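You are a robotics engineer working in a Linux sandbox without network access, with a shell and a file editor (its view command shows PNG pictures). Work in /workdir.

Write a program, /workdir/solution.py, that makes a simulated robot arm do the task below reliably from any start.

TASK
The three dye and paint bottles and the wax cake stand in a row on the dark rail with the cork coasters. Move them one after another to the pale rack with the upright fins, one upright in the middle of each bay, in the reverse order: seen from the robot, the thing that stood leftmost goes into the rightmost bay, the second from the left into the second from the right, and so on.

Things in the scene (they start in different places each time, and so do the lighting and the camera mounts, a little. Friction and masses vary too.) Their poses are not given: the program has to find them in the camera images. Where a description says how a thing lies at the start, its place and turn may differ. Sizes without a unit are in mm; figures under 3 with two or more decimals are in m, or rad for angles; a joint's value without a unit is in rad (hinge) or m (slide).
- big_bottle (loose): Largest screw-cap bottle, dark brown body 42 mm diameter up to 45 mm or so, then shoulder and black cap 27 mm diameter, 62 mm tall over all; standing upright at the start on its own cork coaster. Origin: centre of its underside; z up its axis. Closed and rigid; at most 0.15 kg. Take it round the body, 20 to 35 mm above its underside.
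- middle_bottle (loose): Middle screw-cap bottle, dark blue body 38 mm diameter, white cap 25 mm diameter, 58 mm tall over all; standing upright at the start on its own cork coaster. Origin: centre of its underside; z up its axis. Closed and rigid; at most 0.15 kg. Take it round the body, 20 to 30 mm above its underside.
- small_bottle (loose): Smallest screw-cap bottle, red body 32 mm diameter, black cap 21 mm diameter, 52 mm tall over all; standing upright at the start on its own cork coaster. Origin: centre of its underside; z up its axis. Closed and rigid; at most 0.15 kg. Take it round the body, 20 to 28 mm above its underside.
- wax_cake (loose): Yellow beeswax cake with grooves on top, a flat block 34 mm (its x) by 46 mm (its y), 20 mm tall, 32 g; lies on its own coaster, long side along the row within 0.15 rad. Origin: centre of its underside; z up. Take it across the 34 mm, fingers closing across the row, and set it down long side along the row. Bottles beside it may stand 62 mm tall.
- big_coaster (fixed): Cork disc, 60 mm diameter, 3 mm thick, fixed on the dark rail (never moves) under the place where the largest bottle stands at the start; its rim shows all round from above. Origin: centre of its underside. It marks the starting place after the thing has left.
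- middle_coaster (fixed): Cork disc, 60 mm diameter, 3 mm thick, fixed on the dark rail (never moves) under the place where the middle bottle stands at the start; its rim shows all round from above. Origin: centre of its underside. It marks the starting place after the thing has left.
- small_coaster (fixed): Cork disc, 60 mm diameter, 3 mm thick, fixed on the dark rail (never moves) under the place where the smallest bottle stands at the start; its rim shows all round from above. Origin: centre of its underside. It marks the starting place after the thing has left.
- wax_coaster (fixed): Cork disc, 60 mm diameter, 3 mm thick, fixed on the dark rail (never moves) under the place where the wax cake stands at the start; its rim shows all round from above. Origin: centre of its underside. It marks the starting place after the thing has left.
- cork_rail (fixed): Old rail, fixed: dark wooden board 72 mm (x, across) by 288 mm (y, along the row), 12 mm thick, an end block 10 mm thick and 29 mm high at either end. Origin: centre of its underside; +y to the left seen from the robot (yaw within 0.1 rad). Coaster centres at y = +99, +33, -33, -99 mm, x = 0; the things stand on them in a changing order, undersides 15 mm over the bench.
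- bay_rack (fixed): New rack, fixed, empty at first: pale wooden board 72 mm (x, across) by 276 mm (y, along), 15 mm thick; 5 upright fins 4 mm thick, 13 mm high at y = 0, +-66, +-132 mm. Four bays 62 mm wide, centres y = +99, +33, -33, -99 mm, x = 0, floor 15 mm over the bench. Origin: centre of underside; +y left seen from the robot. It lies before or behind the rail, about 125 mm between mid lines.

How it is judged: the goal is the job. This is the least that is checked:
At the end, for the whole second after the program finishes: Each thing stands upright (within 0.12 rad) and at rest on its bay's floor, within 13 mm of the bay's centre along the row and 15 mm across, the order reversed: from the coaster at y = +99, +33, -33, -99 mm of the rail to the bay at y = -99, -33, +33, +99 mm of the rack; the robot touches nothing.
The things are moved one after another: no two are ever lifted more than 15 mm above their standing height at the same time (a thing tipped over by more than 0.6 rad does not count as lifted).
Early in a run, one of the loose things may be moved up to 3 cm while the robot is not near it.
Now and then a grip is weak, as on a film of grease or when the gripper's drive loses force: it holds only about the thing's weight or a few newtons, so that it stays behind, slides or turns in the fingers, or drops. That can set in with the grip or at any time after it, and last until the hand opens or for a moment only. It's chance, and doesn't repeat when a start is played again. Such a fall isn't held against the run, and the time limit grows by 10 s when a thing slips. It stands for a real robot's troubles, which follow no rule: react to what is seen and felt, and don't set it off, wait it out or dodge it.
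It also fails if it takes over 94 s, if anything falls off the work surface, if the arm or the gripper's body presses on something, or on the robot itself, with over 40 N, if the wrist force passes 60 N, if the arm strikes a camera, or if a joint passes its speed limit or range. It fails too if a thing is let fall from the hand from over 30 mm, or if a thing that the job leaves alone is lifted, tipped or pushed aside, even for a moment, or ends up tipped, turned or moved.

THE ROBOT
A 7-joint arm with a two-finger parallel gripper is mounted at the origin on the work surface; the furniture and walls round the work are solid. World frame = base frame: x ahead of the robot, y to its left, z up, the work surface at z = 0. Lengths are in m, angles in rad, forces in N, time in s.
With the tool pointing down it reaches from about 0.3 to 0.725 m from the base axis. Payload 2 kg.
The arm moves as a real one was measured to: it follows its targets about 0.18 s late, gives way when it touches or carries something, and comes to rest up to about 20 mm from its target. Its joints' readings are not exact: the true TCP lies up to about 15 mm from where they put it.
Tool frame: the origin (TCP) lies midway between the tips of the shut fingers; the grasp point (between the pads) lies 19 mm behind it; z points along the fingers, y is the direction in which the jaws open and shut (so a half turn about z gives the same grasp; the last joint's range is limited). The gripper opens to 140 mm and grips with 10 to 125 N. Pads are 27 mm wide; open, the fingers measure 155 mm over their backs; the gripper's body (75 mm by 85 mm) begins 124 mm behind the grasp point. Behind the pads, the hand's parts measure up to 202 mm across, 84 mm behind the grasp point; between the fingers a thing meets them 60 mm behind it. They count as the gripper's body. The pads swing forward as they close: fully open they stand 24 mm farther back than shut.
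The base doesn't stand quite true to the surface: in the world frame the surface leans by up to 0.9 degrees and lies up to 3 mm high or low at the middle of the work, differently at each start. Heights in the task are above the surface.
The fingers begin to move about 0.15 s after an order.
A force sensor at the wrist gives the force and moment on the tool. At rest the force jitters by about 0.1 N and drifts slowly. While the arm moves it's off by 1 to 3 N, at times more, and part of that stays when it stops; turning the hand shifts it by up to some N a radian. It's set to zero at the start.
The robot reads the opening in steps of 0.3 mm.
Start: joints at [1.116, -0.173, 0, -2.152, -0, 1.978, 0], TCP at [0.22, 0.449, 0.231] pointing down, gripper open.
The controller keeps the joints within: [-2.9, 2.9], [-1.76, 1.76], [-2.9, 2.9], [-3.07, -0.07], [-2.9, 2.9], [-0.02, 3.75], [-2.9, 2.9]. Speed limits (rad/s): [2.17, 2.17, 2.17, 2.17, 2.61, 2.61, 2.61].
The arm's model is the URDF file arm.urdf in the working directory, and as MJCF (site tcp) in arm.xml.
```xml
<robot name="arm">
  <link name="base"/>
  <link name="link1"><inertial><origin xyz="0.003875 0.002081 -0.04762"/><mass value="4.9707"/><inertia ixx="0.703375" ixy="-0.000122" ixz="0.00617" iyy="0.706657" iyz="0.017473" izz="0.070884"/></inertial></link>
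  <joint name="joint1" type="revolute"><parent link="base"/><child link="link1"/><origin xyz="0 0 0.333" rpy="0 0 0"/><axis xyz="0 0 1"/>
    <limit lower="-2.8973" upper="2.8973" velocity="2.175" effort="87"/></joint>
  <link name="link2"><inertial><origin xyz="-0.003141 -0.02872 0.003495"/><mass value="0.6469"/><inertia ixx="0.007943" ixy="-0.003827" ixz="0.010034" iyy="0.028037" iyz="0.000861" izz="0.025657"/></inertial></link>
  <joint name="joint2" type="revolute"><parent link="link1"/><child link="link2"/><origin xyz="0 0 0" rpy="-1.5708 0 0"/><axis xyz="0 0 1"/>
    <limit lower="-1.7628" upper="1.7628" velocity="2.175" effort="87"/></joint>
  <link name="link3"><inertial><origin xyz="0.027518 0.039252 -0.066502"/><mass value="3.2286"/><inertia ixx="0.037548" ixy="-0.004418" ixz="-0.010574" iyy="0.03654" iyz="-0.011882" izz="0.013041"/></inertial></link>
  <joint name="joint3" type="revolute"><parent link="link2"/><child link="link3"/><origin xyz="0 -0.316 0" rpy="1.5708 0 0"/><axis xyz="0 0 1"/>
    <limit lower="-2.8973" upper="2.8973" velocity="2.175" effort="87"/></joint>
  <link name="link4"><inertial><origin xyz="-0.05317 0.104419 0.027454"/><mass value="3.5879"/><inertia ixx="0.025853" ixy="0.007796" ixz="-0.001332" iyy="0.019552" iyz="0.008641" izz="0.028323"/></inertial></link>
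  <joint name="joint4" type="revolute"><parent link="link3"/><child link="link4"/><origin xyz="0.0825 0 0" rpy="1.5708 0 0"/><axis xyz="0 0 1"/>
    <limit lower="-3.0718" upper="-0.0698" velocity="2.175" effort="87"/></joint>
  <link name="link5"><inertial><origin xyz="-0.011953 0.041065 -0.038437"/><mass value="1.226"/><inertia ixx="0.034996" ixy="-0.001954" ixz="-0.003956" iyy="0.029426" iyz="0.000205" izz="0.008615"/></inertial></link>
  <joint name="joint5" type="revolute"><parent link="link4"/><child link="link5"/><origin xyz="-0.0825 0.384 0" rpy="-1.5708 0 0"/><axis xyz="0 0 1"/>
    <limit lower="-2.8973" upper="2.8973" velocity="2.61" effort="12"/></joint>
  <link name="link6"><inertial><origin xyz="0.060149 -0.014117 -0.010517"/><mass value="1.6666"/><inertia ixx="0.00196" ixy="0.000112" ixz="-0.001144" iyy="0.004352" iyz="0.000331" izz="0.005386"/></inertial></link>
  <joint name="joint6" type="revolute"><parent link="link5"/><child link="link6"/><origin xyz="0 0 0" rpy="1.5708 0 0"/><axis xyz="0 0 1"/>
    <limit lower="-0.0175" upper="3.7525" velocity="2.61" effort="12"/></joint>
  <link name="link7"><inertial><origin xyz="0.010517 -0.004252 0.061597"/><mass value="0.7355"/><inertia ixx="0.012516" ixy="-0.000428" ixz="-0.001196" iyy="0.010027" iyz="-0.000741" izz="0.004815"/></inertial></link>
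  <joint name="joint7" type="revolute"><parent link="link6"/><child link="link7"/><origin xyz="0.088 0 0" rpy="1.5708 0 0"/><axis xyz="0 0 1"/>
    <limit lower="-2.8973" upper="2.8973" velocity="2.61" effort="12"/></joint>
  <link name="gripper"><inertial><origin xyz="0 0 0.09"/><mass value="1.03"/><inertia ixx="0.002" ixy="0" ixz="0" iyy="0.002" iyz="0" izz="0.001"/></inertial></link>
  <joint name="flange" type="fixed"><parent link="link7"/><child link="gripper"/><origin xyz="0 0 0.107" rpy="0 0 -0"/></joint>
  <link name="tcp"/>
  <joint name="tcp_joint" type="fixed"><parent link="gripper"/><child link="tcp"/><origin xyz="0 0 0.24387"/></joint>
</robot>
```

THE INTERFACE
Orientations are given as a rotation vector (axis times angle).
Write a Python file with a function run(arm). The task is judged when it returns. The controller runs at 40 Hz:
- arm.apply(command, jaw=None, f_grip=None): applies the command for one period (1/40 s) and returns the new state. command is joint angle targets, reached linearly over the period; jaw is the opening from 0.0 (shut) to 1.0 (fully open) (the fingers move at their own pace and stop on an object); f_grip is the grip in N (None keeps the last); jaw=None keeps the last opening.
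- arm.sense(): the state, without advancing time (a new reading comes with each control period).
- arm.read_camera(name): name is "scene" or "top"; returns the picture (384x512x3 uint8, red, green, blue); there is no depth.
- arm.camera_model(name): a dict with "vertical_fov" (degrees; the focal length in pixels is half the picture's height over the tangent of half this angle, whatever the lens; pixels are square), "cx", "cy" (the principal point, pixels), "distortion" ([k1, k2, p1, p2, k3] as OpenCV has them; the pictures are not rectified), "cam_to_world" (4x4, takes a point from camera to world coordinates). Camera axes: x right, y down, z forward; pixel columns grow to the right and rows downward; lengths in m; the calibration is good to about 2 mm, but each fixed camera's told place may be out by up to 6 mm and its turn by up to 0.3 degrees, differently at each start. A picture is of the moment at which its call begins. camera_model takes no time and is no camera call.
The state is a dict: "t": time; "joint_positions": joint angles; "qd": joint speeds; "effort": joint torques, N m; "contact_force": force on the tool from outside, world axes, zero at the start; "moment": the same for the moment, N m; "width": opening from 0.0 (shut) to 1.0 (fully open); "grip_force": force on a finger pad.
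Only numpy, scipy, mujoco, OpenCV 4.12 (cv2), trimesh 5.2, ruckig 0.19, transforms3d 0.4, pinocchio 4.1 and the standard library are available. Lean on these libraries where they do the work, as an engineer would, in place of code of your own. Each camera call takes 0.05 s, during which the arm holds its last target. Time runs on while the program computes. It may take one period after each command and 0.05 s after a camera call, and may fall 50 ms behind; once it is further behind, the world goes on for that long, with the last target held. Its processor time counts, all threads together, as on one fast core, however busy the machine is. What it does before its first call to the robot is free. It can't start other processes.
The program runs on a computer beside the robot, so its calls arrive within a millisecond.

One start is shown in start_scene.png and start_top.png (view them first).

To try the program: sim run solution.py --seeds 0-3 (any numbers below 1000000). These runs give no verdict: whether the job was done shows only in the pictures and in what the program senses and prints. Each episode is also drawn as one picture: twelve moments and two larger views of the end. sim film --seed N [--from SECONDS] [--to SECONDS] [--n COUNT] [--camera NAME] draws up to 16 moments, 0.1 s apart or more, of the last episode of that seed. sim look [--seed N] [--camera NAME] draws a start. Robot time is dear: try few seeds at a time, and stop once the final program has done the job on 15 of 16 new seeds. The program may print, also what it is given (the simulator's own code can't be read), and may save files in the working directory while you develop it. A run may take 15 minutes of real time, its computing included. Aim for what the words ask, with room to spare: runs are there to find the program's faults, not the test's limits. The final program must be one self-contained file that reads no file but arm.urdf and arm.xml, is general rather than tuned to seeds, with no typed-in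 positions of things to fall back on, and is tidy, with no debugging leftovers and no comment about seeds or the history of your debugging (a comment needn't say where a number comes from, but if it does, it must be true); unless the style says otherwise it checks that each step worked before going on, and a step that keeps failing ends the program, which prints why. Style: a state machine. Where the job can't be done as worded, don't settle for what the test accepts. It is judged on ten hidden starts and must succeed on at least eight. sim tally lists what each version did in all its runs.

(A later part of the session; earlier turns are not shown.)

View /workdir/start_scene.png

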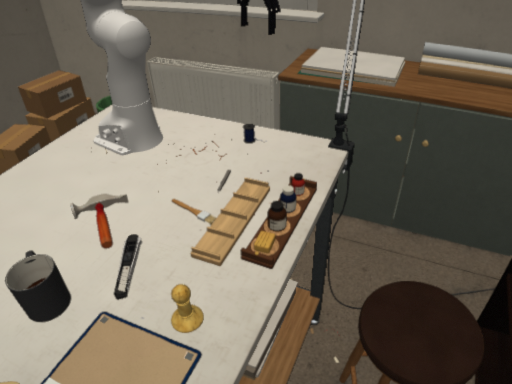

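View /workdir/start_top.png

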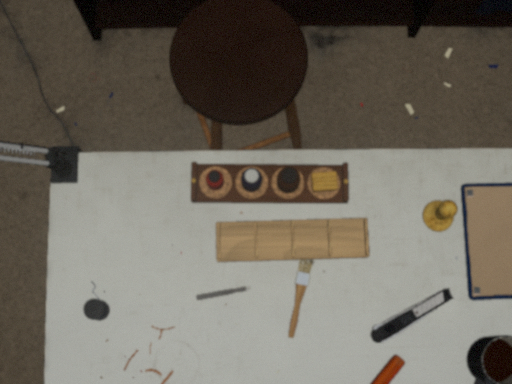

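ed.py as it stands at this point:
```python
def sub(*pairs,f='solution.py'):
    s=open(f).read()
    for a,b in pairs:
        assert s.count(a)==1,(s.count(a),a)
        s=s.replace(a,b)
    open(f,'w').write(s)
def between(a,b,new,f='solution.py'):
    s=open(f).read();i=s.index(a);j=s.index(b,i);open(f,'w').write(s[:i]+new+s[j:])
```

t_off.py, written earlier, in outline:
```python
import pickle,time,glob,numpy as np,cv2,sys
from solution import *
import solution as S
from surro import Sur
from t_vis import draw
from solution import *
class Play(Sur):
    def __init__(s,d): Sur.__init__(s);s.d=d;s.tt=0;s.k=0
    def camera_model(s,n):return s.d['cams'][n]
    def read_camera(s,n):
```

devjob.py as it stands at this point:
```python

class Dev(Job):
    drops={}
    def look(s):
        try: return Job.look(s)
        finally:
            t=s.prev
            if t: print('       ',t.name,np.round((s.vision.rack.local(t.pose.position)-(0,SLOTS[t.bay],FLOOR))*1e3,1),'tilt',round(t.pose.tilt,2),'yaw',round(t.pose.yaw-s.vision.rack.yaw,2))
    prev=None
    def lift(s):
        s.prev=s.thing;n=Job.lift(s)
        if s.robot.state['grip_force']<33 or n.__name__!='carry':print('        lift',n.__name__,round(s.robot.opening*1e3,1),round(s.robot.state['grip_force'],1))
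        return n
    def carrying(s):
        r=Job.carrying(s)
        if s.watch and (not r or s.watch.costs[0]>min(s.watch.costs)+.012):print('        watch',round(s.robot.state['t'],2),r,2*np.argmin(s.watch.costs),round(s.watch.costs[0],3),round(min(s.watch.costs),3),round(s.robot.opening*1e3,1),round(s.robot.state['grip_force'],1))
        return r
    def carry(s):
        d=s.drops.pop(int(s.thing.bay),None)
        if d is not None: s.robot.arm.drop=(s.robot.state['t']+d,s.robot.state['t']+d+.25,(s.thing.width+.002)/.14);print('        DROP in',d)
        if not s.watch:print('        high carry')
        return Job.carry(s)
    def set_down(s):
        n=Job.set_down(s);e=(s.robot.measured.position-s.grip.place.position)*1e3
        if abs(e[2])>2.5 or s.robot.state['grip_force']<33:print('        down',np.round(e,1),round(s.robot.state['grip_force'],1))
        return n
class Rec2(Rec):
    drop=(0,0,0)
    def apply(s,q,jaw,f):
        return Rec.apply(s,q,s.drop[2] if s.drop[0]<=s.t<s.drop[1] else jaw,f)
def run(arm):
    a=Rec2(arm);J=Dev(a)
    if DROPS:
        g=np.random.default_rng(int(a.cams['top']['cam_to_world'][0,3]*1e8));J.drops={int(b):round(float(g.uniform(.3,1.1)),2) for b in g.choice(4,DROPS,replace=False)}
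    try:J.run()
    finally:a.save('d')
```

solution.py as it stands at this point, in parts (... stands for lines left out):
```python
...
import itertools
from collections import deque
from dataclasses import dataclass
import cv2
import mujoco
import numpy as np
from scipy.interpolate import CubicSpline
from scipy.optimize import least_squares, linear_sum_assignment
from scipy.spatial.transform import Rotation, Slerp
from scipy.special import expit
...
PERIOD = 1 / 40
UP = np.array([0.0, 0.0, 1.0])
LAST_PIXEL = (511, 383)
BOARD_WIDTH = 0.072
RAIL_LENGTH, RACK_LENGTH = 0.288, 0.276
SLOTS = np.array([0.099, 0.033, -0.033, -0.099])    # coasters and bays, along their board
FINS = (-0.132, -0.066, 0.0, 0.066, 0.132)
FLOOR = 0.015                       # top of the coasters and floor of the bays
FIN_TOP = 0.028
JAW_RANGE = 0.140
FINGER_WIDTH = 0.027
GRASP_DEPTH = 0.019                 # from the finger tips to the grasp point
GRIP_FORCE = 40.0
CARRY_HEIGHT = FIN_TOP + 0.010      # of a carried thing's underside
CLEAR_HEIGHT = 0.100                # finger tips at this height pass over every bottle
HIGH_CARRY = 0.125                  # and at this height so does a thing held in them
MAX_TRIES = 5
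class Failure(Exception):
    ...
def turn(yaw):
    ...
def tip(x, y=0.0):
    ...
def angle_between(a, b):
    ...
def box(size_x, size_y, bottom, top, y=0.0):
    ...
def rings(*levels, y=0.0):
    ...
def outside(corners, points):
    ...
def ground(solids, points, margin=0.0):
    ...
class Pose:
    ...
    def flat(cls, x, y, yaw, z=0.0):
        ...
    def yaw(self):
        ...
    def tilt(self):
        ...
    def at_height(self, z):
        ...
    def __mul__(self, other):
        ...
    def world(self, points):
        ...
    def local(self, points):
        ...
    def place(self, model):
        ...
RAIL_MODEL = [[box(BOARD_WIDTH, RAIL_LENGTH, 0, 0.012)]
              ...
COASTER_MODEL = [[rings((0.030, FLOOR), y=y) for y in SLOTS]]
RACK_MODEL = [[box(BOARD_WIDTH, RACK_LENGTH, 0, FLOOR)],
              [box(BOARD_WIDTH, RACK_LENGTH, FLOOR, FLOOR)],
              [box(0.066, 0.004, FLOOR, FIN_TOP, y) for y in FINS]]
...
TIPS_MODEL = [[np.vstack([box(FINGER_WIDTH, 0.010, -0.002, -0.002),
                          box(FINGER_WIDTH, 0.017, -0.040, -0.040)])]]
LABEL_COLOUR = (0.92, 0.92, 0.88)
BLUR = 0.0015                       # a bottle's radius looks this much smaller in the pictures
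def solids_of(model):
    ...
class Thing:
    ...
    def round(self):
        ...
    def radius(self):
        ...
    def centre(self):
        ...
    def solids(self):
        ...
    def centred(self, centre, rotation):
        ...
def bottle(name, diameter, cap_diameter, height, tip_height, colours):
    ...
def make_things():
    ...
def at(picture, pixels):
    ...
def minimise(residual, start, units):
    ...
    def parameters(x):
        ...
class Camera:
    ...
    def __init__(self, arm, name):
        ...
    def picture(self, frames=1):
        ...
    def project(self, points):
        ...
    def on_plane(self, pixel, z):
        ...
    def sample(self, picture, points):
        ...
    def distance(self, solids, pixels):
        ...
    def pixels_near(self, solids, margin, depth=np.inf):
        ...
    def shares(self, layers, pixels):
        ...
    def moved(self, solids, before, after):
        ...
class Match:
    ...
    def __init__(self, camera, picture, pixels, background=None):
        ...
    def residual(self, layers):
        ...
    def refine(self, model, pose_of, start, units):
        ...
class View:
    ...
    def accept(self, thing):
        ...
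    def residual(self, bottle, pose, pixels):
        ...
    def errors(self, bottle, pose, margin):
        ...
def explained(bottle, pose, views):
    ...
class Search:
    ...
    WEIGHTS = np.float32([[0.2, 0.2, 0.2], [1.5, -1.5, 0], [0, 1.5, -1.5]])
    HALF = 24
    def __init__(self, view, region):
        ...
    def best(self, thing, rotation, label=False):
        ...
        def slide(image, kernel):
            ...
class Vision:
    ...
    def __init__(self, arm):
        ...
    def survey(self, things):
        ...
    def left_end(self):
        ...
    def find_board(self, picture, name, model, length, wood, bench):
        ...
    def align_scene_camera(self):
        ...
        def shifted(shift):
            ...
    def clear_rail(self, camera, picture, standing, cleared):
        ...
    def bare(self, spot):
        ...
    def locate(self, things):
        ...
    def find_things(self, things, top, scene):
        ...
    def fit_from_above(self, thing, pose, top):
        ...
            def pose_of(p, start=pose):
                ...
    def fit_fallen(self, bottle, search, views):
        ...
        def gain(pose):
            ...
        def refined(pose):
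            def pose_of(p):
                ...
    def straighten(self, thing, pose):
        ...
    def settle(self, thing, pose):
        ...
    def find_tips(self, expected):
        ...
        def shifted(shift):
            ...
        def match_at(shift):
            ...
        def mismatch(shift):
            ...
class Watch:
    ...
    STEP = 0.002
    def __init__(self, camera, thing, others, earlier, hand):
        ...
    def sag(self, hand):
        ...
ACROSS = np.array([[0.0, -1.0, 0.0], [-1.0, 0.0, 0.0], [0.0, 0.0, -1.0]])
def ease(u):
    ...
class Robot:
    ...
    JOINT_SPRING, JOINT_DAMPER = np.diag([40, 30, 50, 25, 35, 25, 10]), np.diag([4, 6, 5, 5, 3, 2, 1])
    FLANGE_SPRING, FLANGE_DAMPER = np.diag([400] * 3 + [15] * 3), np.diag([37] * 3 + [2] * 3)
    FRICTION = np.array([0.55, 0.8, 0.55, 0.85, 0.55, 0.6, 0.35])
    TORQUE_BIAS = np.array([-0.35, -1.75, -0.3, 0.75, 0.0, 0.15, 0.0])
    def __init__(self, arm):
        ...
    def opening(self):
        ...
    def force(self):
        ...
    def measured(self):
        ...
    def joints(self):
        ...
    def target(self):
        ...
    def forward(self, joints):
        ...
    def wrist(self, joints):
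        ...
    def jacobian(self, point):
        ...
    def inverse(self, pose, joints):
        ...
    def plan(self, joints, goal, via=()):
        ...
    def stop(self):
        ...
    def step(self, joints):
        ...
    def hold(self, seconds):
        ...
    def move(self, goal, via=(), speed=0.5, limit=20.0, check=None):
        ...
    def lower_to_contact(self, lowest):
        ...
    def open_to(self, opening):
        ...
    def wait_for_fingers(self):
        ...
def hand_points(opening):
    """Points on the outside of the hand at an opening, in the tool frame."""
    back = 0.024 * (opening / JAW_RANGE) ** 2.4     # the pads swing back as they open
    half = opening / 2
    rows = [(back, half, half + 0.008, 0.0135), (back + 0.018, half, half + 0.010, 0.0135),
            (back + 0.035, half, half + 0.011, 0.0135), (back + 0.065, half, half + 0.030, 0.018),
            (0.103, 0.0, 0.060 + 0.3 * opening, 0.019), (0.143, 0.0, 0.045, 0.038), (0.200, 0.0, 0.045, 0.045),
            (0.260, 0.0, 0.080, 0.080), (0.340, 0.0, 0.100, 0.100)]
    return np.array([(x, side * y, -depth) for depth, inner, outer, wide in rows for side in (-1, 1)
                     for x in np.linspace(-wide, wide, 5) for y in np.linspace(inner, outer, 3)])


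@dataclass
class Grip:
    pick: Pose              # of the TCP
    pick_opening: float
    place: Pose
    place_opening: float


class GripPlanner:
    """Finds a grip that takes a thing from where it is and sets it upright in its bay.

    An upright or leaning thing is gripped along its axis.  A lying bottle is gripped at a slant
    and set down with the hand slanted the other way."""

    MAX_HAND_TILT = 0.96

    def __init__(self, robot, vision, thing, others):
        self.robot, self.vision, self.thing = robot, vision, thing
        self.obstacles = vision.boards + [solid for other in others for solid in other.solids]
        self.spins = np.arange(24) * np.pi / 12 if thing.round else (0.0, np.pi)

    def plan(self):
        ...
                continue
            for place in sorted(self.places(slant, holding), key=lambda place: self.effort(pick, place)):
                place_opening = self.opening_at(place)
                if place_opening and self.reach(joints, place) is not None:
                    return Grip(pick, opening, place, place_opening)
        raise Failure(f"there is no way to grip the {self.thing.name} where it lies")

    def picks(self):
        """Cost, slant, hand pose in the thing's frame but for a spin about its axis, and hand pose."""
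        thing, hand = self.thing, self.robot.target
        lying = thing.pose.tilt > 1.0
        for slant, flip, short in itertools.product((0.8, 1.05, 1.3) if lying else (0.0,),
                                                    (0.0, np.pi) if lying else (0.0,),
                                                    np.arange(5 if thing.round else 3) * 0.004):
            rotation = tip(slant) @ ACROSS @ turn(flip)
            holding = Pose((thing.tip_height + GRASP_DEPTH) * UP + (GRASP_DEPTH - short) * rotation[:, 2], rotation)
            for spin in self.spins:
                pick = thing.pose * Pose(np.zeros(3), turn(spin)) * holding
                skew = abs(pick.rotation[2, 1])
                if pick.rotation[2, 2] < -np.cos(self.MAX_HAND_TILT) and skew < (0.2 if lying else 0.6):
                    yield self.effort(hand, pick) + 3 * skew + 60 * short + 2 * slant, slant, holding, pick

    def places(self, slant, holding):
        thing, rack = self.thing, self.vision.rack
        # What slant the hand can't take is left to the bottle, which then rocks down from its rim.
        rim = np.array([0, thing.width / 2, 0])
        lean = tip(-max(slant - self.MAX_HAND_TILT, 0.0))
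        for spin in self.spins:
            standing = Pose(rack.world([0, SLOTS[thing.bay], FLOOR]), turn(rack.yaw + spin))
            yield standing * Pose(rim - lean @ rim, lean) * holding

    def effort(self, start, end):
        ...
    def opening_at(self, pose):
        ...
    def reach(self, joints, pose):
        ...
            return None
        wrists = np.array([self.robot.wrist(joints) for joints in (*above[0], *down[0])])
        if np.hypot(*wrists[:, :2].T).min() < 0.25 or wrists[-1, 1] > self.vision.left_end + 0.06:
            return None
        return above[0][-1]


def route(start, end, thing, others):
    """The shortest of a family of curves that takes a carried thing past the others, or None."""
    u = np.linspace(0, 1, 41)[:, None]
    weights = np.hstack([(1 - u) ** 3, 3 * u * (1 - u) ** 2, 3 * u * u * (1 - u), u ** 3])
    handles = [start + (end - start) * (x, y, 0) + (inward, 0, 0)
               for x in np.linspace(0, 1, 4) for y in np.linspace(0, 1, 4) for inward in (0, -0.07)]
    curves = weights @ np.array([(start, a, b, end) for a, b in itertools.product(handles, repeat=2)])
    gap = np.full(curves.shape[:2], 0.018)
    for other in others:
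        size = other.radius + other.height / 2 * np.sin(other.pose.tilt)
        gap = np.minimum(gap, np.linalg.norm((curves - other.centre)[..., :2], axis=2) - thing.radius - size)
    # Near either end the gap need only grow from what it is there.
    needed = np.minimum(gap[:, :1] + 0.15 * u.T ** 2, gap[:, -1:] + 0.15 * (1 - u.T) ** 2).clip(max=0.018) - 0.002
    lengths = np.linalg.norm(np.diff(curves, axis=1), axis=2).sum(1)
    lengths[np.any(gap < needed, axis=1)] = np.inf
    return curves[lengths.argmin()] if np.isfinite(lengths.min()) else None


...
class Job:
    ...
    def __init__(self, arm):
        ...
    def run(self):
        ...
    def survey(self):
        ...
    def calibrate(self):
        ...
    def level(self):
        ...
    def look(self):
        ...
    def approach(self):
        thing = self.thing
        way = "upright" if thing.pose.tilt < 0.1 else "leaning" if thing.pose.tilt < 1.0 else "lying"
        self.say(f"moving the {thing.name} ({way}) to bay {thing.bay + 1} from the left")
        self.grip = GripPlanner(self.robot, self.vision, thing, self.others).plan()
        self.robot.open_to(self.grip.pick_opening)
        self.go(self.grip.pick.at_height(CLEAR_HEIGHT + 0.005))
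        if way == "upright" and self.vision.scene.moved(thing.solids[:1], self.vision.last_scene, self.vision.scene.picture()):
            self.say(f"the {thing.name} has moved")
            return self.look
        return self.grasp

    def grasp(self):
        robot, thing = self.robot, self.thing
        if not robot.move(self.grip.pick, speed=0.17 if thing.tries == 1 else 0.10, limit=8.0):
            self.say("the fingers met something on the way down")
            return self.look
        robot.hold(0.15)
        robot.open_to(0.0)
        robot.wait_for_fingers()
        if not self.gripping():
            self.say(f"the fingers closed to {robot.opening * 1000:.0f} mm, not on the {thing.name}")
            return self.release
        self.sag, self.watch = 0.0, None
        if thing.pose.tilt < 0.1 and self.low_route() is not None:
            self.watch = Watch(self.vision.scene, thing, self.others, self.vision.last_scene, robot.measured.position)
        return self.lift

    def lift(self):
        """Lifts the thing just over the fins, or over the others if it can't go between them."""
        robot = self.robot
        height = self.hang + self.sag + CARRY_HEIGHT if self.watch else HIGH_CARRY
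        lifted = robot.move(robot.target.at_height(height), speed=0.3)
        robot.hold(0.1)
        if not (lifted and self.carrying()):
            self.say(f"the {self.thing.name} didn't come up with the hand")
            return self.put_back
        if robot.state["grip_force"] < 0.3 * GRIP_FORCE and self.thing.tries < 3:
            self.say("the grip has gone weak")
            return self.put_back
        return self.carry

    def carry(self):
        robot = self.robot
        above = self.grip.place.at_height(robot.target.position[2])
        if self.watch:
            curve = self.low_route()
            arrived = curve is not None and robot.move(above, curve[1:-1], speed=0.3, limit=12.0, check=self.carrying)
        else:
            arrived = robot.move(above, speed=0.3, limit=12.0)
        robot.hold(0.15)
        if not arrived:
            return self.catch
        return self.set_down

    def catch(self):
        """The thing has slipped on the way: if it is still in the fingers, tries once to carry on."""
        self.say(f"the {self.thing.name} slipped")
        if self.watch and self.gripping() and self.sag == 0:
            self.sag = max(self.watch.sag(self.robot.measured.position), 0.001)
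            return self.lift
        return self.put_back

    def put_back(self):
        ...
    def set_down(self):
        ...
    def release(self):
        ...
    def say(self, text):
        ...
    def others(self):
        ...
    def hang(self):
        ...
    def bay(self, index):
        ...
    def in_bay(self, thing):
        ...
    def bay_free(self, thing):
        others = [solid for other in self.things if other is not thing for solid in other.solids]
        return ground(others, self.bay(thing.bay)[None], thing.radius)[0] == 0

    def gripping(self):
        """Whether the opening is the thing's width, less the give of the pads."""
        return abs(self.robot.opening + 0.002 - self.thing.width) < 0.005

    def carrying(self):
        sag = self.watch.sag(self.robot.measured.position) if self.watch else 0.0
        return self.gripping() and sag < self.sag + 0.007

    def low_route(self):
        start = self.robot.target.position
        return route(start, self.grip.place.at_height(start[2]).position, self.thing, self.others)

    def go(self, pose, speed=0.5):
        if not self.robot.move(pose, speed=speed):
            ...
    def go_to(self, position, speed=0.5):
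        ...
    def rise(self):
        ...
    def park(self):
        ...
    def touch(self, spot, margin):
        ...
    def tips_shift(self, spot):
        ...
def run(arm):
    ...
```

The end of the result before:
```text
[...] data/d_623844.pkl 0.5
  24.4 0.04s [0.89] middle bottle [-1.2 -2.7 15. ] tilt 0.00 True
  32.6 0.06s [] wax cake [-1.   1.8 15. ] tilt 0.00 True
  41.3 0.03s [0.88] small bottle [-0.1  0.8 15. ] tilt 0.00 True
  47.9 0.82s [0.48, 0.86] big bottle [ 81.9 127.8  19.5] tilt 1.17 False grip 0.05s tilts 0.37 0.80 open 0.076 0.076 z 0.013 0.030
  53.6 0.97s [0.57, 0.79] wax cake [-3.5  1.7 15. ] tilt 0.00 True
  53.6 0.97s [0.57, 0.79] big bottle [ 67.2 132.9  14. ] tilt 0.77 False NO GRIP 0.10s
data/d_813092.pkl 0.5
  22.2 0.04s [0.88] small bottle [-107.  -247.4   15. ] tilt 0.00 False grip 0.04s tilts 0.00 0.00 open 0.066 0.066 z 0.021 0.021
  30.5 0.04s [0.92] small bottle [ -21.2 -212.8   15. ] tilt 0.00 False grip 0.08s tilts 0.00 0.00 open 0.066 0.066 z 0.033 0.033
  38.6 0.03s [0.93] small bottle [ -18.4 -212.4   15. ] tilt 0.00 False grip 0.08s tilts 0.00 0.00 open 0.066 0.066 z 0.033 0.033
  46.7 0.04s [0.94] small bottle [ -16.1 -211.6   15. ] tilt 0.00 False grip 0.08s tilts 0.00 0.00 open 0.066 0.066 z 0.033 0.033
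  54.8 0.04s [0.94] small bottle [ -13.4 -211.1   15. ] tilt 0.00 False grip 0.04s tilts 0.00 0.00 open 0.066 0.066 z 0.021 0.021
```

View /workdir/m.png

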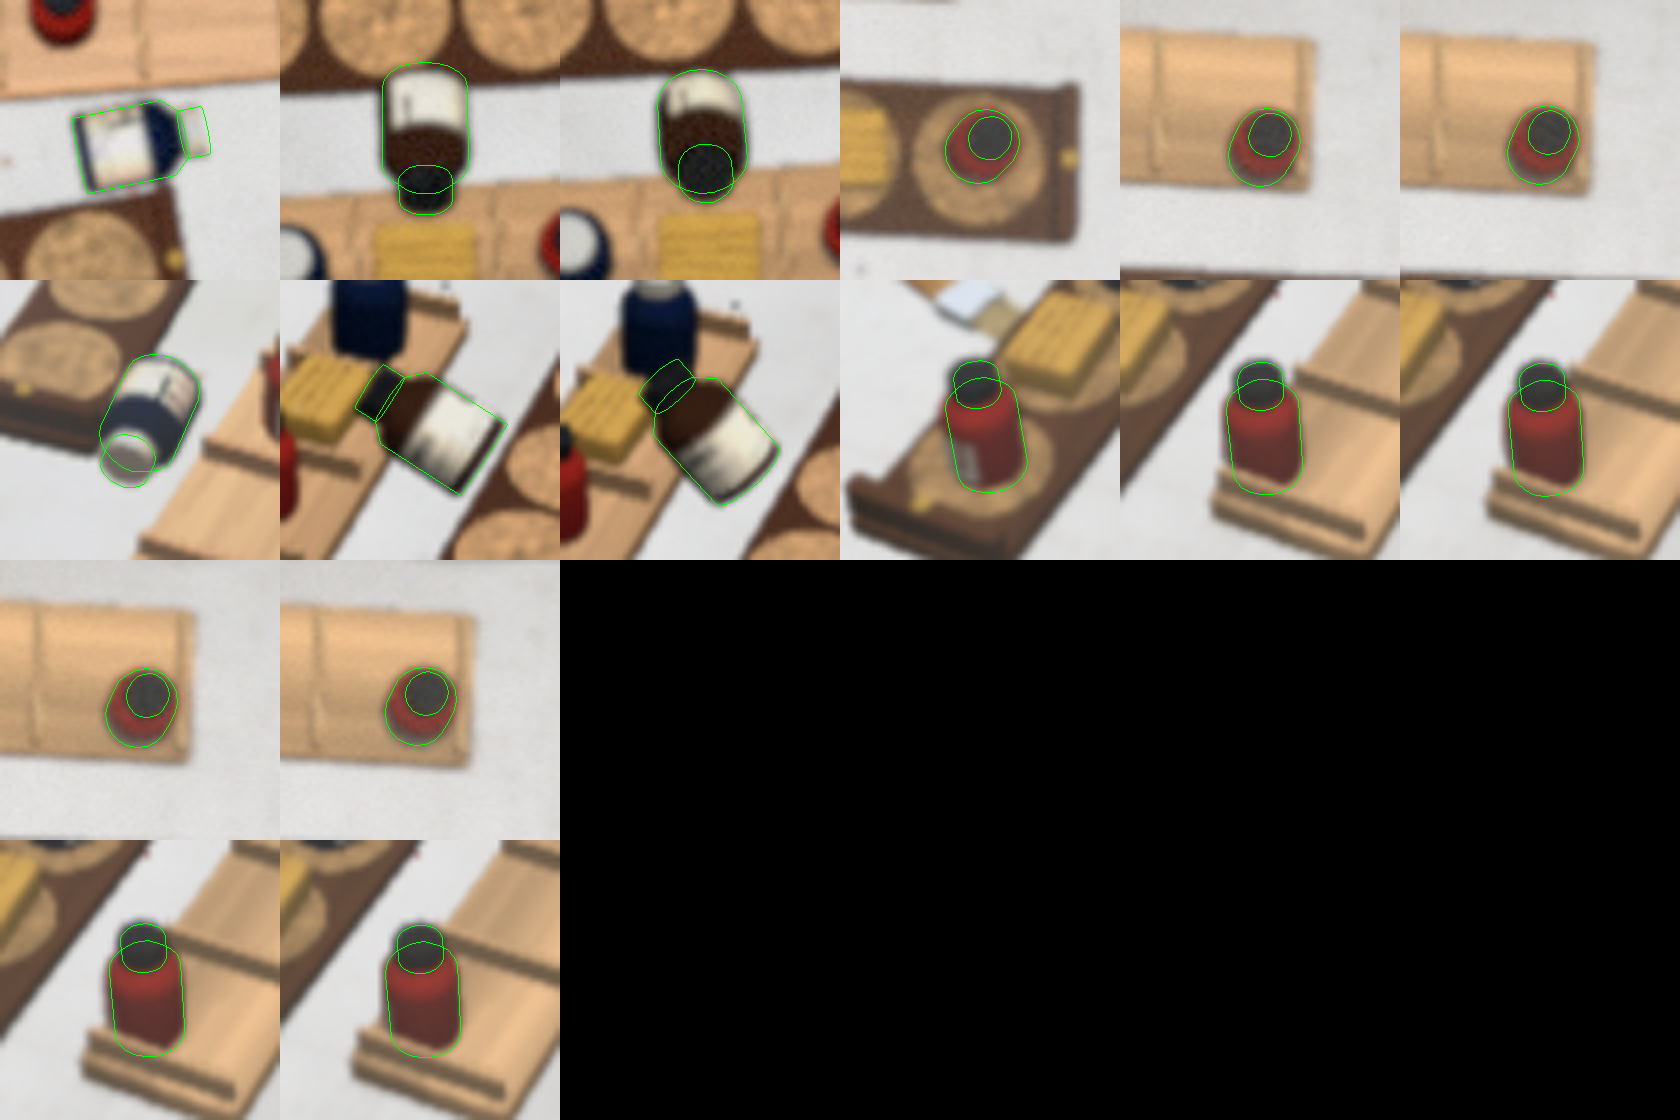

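```bash
cd /workdir; python - <<'E'
from ed import *
between("    def picks(self):","    def places(",'''    def picks(self):
        """Yields cost, slant, the hand's pose on the thing but for a spin about its axis, and the
        hand's pose.  The grip may be shifted along the axis, or fall short of the full depth."""
        thing, hand = self.thing, self.robot.target
        ways = [(0.0, 0.0, 0.0)]
        if thing.round and thing.pose.tilt > 0.5:
            ways += itertools.product((0.4, 0.8, 1.05, 1.3), (0.0, np.pi), (0.0, 0.008, -0.008))
        for (slant, flip, shift), short in itertools.product(ways, np.arange(5 if thing.round else 3) * 0.004):
            rotation = tip(slant) @ ACROSS @ turn(flip)
            holding = Pose((thing.tip_height + GRASP_DEPTH + shift) * UP + (GRASP_DEPTH - short) * rotation[:, 2],
                           rotation)
            for spin in self.spins:
                pick = thing.pose * spin * holding
                skew, tilt = abs(pick.rotation[2, 1]), np.pi - pick.tilt
                if tilt < self.MAX_HAND_TILT and skew < 0.6:
                    cost = self.effort(hand, pick) + 2 * skew + 60 * short + 40 * abs(shift) + slant ** 2 + tilt ** 2
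                    yield cost, slant, holding, pick

''')
sub(("        self.spins = np.arange(24) * np.pi / 12 if thing.round else (0.0, np.pi)\n",
"        self.spins = [Pose.flat(0, 0, yaw) for yaw in np.linspace(0, 2 * np.pi, 24 if thing.round else 2, False)]\n"),
("""            standing = Pose(rack.world([0, SLOTS[thing.bay], FLOOR]), turn(rack.yaw + spin))
            yield standing * Pose(rim - lean @ rim, lean) * holding
""","""            yield rack * Pose.flat(0, SLOTS[thing.bay], 0, FLOOR) * spin * Pose(rim - lean @ rim, lean) * holding
"""),
("""    An upright or leaning thing is gripped along its axis.  A lying bottle is gripped at a slant
    and set down with the hand slanted the other way.""","""    An upright or leaning thing is gripped along its axis.  A fallen bottle is gripped at a slant
    to its axis, and set down with the hand slanted."""),
("""        self.go(self.grip.pick.at_height(CLEAR_HEIGHT + 0.005))
""","""        self.go(self.grip.entry.at_height(CLEAR_HEIGHT + 0.005))
"""),
("""        if not robot.move(self.grip.pick, speed=0.17 if thing.tries == 1 else 0.10, limit=8.0):
""","""        speed = 0.17 if thing.pose.tilt < 0.1 else 0.10
        if not robot.move(self.grip.pick, [self.grip.entry.position], speed, limit=8.0):
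"""),
("""    place_opening: float

""",'''    place_opening: float

    @property
    def entry(self):
        """The pose from which the fingers slide in round the thing."""
        return self.pick * Pose(-0.035 * UP, np.eye(3))

'''),
("""        if thing.pose.tilt < 0.1 and self.low_route() is not None:
""","""        in_view = thing.pose.tilt < 0.1 and abs(self.grip.pick.rotation[0, 1]) > 0.85
        if in_view and self.low_route() is not None:
"""),
("def route(start, end, thing, others):\n    \"\"\"The shortest of a family of curves that takes a carried thing past the others, or None.\"\"\"",
 "def route(start, end, thing, others, boards):\n    \"\"\"The best of a family of curves that takes a carried thing past the others, or None.  It is\n    short and keeps over the boards, where a thing that slipped wouldn't fall far.\"\"\""),
("""    lengths = np.linalg.norm(np.diff(curves, axis=1), axis=2).sum(1)
    lengths[np.any(gap < needed, axis=1)] = np.inf
    return curves[lengths.argmin()] if np.isfinite(lengths.min()) else None
""","""    over_board = np.any([np.all(np.abs(board.local(curves)[:, 1:, :2]) < (0.022, 0.125), axis=2) for board in boards], 0)
    costs = (np.linalg.norm(np.diff(curves, axis=1), axis=2) * np.where(over_board, 1, 2.5)).sum(1)
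    costs[np.any(gap < needed, axis=1)] = np.inf
    return curves[costs.argmin()] if np.isfinite(costs.min()) else None
"""),
("""        return route(start, self.grip.place.at_height(start[2]).position, self.thing, self.others)
""","""        end = self.grip.place.at_height(start[2]).position
        return route(start, end, self.thing, self.others, (self.vision.rail, self.vision.rack))
"""))
between("    def lift(self):","    def carry(self):",'''    def lift(self):
        """Lifts the thing just over the fins, or over the others if it can't go between them."""
        robot = self.robot
        height = self.hang + self.sag + CARRY_HEIGHT if self.watch else HIGH_CARRY
        lifted = robot.move(robot.target.at_height(height), speed=0.3)
        robot.hold(0.1)
        slid = self.slide()
        if not (lifted and self.gripping()) or slid > (0.015 if self.sag == 0 else 0.007):
            self.say(f"the {self.thing.name} didn't come up with the hand")
            return self.put_back
        if robot.state["grip_force"] < 0.3 * GRIP_FORCE and self.thing.tries < 3:
            self.say("the grip has gone weak")
            return self.put_back
        return self.catch if slid > 0.007 else self.carry

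''')
between("    def carrying(self):","    def low_route(",'''    def slide(self):
        """How far the thing is seen to have slid down, beyond what is known."""
        return self.watch.sag(self.robot.measured.position) - self.sag if self.watch else 0.0

    def carrying(self):
        return self.slide() < 0.007 and self.gripping()

''')
sub(("self.sag = max(self.watch.sag(self.robot.measured.position), 0.001)","self.sag = max(self.slide(), 0.001)"),
('"""The thing has slipped on the way: if it is still','"""The thing has slipped: if it is still'))
E
OMP_NUM_THREADS=1 python t_off.py data/d_301131.pkl data/d_623844.pkl data/d_813092.pkl | grep False
```

```text
  38.5 1.28s [0.39, 0.83] middle bottle [-66.7  65.4  21.2] tilt 1.60 False NO GRIP 0.72s
  47.9 0.98s [0.48, 0.86] big bottle [ 81.9 127.8  19.5] tilt 1.17 False grip 0.10s tilts 0.37 0.80 open 0.076 0.076 z 0.013 0.030
  53.6 1.16s [0.57, 0.79] big bottle [ 67.2 132.9  14. ] tilt 0.77 False grip 0.53s tilts 0.37 0.40 open 0.076 0.076 z 0.037 0.048
  22.2 0.04s [0.88] small bottle [-107.  -247.4   15. ] tilt 0.00 False grip 0.04s tilts 0.00 0.00 open 0.066 0.066 z 0.021 0.021
  30.5 0.05s [0.92] small bottle [ -21.2 -212.8   15. ] tilt 0.00 False grip 0.09s tilts 0.00 0.00 open 0.066 0.066 z 0.033 0.033
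  38.6 0.04s [0.93] small bottle [ -18.4 -212.4   15. ] tilt 0.00 False grip 0.09s tilts 0.00 0.00 open 0.066 0.066 z 0.033 0.033
  46.7 0.05s [0.94] small bottle [ -16.1 -211.6   15. ] tilt 0.00 False grip 0.09s tilts 0.00 0.00 open 0.066 0.066 z 0.033 0.033
  54.8 0.04s [0.94] small bottle [ -13.4 -211.1   15. ] tilt 0.00 False grip 0.04s tilts 0.00 0.00 open 0.066 0.066 z 0.021 0.021
```

```bash
cd /workdir; cat > t_g.py <<'E'
from t_off import *
d=pickle.load(open('data/d_301131.pkl','rb'));a=Play(d);J=Job(a);J.survey();V=J.vision
for a.tt in sorted({t for t,c,p in d['pics'] if c=='top'})[1:]:V.locate(J.things)
th=J.thing=J.things[2];J.park();G=GripPlanner(J.robot,V,th,J.others)
print(V.rail.local(th.pose.position)*1e3,V.rail.local(th.centre)*1e3)
R=[]
for c,sl,h,p in G.picks():
    pts=p.world(hand_points(th.width));cl=pts[:,2]-ground(G.obstacles,pts,.004);i=cl.argmin()
    R.append((round(cl.min()*1e3,1),sl,round(p.rotation[2,1],2),h.position*1e3,V.rail.local(pts[i])*1e3,G.opening_at(p)))
for r in sorted(R,key=lambda r:-r[0])[:14]:print(r)
E
python t_g.py
```

```text
[  55.  -103.5   21.2] [  56.4 -132.4   20.2]
(np.float64(-8.8), 1.3, np.float64(-0.28), array([ 0. ,  2.9, 17.2]), array([  36.7, -134.9,   20.2]), None)
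(np.float64(-8.8), 1.3, np.float64(0.28), array([ 0. ,  2.9, 17.2]), array([  36.7, -134.9,   20.2]), None)
(np.float64(-9.1), 1.3, np.float64(-0.28), array([ 0. ,  2.9, 25.2]), array([  37.1, -142.9,   19.9]), None)
(np.float64(-9.1), 1.3, np.float64(0.28), array([ 0. ,  2.9, 25.2]), array([  37.1, -142.9,   19.9]), None)
(np.float64(-9.2), 0.8, np.float64(-0.52), array([ 0. ,  2.2, 31.9]), array([  90.1, -142.1,   18.8]), None)
(np.float64(-9.2), 0.8, np.float64(0.52), array([ 0. ,  2.2, 31.9]), array([  90.1, -142.1,   18.8]), None)
(np.float64(-9.4), 0.8, np.float64(-0.02), array([ 0. ,  5. , 13.1]), array([  37.8, -140.4,   19.6]), None)
(np.float64(-9.4), 0.8, np.float64(0.02), array([ 0. ,  5. , 13.1]), array([  37.8, -140.4,   19.6]), None)
(np.float64(-9.8), 1.3, np.float64(-0.52), array([ 0. ,  2.9, 33.2]), array([  89.6, -140. ,   18.2]), None)
(np.float64(-9.8), 1.3, np.float64(0.52), array([ 0. ,  2.9, 33.2]), array([  89.6, -140. ,   18.2]), None)
(np.float64(-10.0), 1.05, np.float64(-0.28), array([ 0. , 16.5,  8.5]), array([  36.3, -134.1,   19. ]), None)
(np.float64(-10.0), 1.05, np.float64(0.28), array([ 0. , 16.5,  8.5]), array([  36.3, -134.1,   19. ]), None)
(np.float64(-10.5), 1.05, np.float64(-0.02), array([ 0. ,  9.5, 12.5]), array([  82.8, -126.4,    4.5]), None)
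(np.float64(-10.5), 1.05, np.float64(0.02), array([ 0. ,  9.5, 12.5]), array([  82.8, -126.4,    4.5]), None)
```

```bash
cd /workdir; python - <<'E'
from ed import *
sub(("itertools.product((0.4, 0.8, 1.05, 1.3), (0.0, np.pi), (0.0, 0.008, -0.008))","itertools.product((0.4, 0.8, 1.05, 1.3, 1.55), (0.0, np.pi), (0.0, 0.008, -0.008, -0.015))"),
("        # What slant the hand can't take is left to the bottle, which then rocks down from its rim.\n","        # Part of a steep slant is left to the bottle, which then rocks down from its rim.\n"),
("tip(-max(slant - self.MAX_HAND_TILT, 0.0))","tip(-np.clip(slant - self.MAX_HAND_TILT, 0.0, 0.38))"))
s=open('devjob.py').read()
s=s.replace("def carrying(s):\n        r=Job.carrying(s)","def slide(s):\n        r=Job.slide(s)").replace("(not r or s.watch","(r>.007 or s.watch")
s=s.replace("    def carry(s):","""    def grasp(s):
        g=s.grip
        if s.thing.tries>1:print('        grip tilts',round(np.pi-g.pick.tilt,2),round(np.pi-g.place.tilt,2),'z',round(g.pick.position[2],3),round(g.place.position[2],3),g.pick_opening)
        return Job.grasp(s)
    def carry(s):""")
open('devjob.py','w').write(s)
E
OMP_NUM_THREADS=1 python t_off.py data/d_301131.pkl | grep False
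(cat solution.py rec.py devjob.py; echo DROPS=2) > dev.py; sim run dev.py --seeds 6-9
```

```text
  38.5 0.88s [0.39, 0.83] middle bottle [-66.7  65.4  21.2] tilt 1.60 False NO GRIP 1.31s
seed 6: ran (62.57 s, 2.02 s of it while the program computed)
  peaks (forces smoothed over 0.04 s; joint_speed as a share of its limit): {'wrist_N': 13.47, 'joint_speed': 0.58}
  printed:
     14.8 s  moving the small bottle (upright) to bay 1 from the left
            DROP in 0.58
     19.8 s  the small bottle slipped
            small bottle [  16.1 -213.1   18.9] tilt 1.62 yaw -1.75
     21.7 s  moving the small bottle (lying) to bay 1 from the left
            grip tilts 0.43 0.96 z 0.03 0.042 0.046
            high carry
            down [ 0.6  0.6 -8. ] 39.0
            small bottle [ 5.8  3.  -0. ] tilt 0.0 yaw 0.01
     37.3 s  moving the wax cake (upright) to bay 2 from the left
            DROP in 0.64
            watch 41.69 0.0 2 0.085 0.071 36.0 0.0
            watch 41.87 0.012 12 0.141 0.056 36.0 0.0
     42.1 s  the wax cake slipped
            wax cake [ 0.6 -1.8 -0. ] tilt 0.0 yaw -0.01
     43.8 s  moving the middle bottle (upright) to bay 3 from the left
            middle bottle [1.4 4.2 0. ] tilt 0.0 yaw 0.01
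     51.7 s  moving the big bottle (upright) to bay 4 from the left
     55.8 s  the big bottle slipped
            big bottle [1.9 4.3 0. ] tilt 0.0 yaw 0.01
     61.0 s  done: every thing stands in its bay
    saved 813092
seed 7: ran (50.12 s, 0.44 s of it while the program computed)
  peaks (forces smoothed over 0.04 s; joint_speed as a share of its limit): {'wrist_N': 9.45, 'joint_speed': 0.56}
  printed:
     14.3 s  moving the small bottle (upright) to bay 1 from the left
            lift carry 30.5 12.7
            down [ 0.   1.2 -2.5] 12.7
            small bottle [-1.7 -1.7 -0. ] tilt 0.0 yaw -0.12
     23.3 s  moving the big bottle (upright) to bay 2 from the left
            big bottle [-2.2 -1.1  0. ] tilt 0.0 yaw -0.12
     31.5 s  moving the wax cake (upright) to bay 3 from the left
            DROP in 0.64
            down [-0.2 -0.4 13.8] 1.1
            wax cake [-3.6  4.9 -0. ] tilt 0.0 yaw -0.18
     39.0 s  moving the middle bottle (upright) to bay 4 from the left
            DROP in 1.08
            watch 43.17 0.0 4 0.055 0.039 35.3 39.3
            watch 43.52 0.004 4 0.072 0.052 35.3 39.3
            watch 43.69 0.028 28 0.179 0.093 39.9 0.0
     43.9 s  the middle bottle slipped
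            watch 43.89 0.028 28 0.187 0.093 33.6 39.2
            watch 44.42 0.0 28 0.178 0.099 33.6 39.3
            watch 44.59 0.0 28 0.179 0.098 33.6 39.3
            down [ 0.  -0.8 25.3] 39.7
            middle bottle [0.9 3.2 0. ] tilt 0.0 yaw -0.12
     48.7 s  done: every thing stands in its bay
    saved 184637
seed 8: ran (80.23 s, 1.23 s of it while the program computed)
  peaks (forces smoothed over 0.04 s; joint_speed as a share of its limit): {'wrist_N': 7.59, 'joint_speed': 0.57}
  printed:
     15.4 s  moving the wax cake (upright) to bay 1 from the left
            DROP in 0.96
            down [ 0.   1.3 14.1] 2.4
            wax cake [18.8  0.4 -0. ] tilt 0.0 yaw 0.12
     23.2 s  moving the wax cake (upright) to bay 1 from the left
            grip tilts 0.0 0.0 z 0.021 0.021 0.068
            wax cake [-2.6  1.4 -0. ] tilt 0.0 yaw -0.02
     30.9 s  moving the small bottle (upright) to bay 2 from the left
            small bottle [-0.9  3.1 -0. ] tilt 0.0 yaw 0.08
     39.3 s  moving the middle bottle (upright) to bay 3 from the left
            DROP in 0.67
            watch 43.42 0.0 4 0.048 0.035 39.9 0.0
            watch 43.6 0.006 6 0.07 0.045 39.9 0.1
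     44.0 s  the middle bottle slipped
            middle bottle [-76.7  71.6   1.6] tilt 1.15 yaw 1.61
     46.1 s  moving the middle bottle (lying) to bay 3 from the left
            grip tilts 0.35 0.8 z 0.009 0.028 0.07200000000000001
            high carry
            down [-0.4 -0.1 -3.9] 41.1
            middle bottle [5.  4.5 0. ] tilt 0.0 yaw 0.08
     65.4 s  moving the big bottle (upright) to bay 4 from the left
            big bottle [0.1 3.1 0. ] tilt 0.0 yaw 0.08
     78.7 s  done: every thing stands in its bay
    saved 301131
seed 9: ran (71.25 s, 1.4 s of it while the program computed)
  peaks (forces smoothed over 0.04 s; joint_speed as a share of its limit): {'wrist_N': 8.84, 'joint_speed': 0.59}
  printed:
     15.4 s  moving the middle bottle (upright) to bay 1 from the left
            DROP in 0.7
            watch 20.09 0.014 14 0.138 0.099 39.9 0.0
     20.3 s  the middle bottle slipped
            middle bottle [-11.9 -27.6  19.3] tilt 1.59 yaw 3.03
     22.7 s  moving the middle bottle (lying) to bay 1 from the left
            grip tilts 0.54 0.96 z 0.024 0.036 0.07200000000000001
            high carry
            down [ 0.3  0.1 -9. ] 40.3
            middle bottle [6.7 1.4 0. ] tilt 0.0 yaw -0.02
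     37.4 s  moving the wax cake (upright) to bay 2 from the left
            wax cake [-1.3  1.2 -0. ] tilt 0.0 yaw -0.06
     45.5 s  moving the small bottle (upright) to bay 3 from the left
            small bottle [ 0.3  0.9 -0. ] tilt 0.0 yaw -0.02
     54.4 s  moving the big bottle (upright) to bay 4 from the left
            DROP in 0.68
            watch 58.55 0.014 14 0.123 0.077 44.1 0.0
     58.8 s  the big bottle slipped
            big bottle [116.3 207.7   0. ] tilt 0.0 yaw -0.02
     60.6 s  moving the big bottle (upright) to bay 4 from the left
            grip tilts 0.0 0.0 z 0.024 0.024 0.07600000000000001
            watch 65.25 0.002 2 0.086 0.065 39.6 39.5
            watch 65.42 0.0 2 0.088 0.068 39.6 39.5
            big bottle [1.  1.7 0. ] tilt 0.0 yaw -0.02
     69.8 s  done: every thing stands in its bay
    saved 623844
seed 6 drawn, picture: /workdir/pics/film_55_6.png
seed 7 drawn, picture: /workdir/pics/film_55_7.png
seed 8 drawn, picture: /workdir/pics/film_55_8.png
seed 9 drawn, picture: /workdir/pics/film_55_9.png
4 run
```

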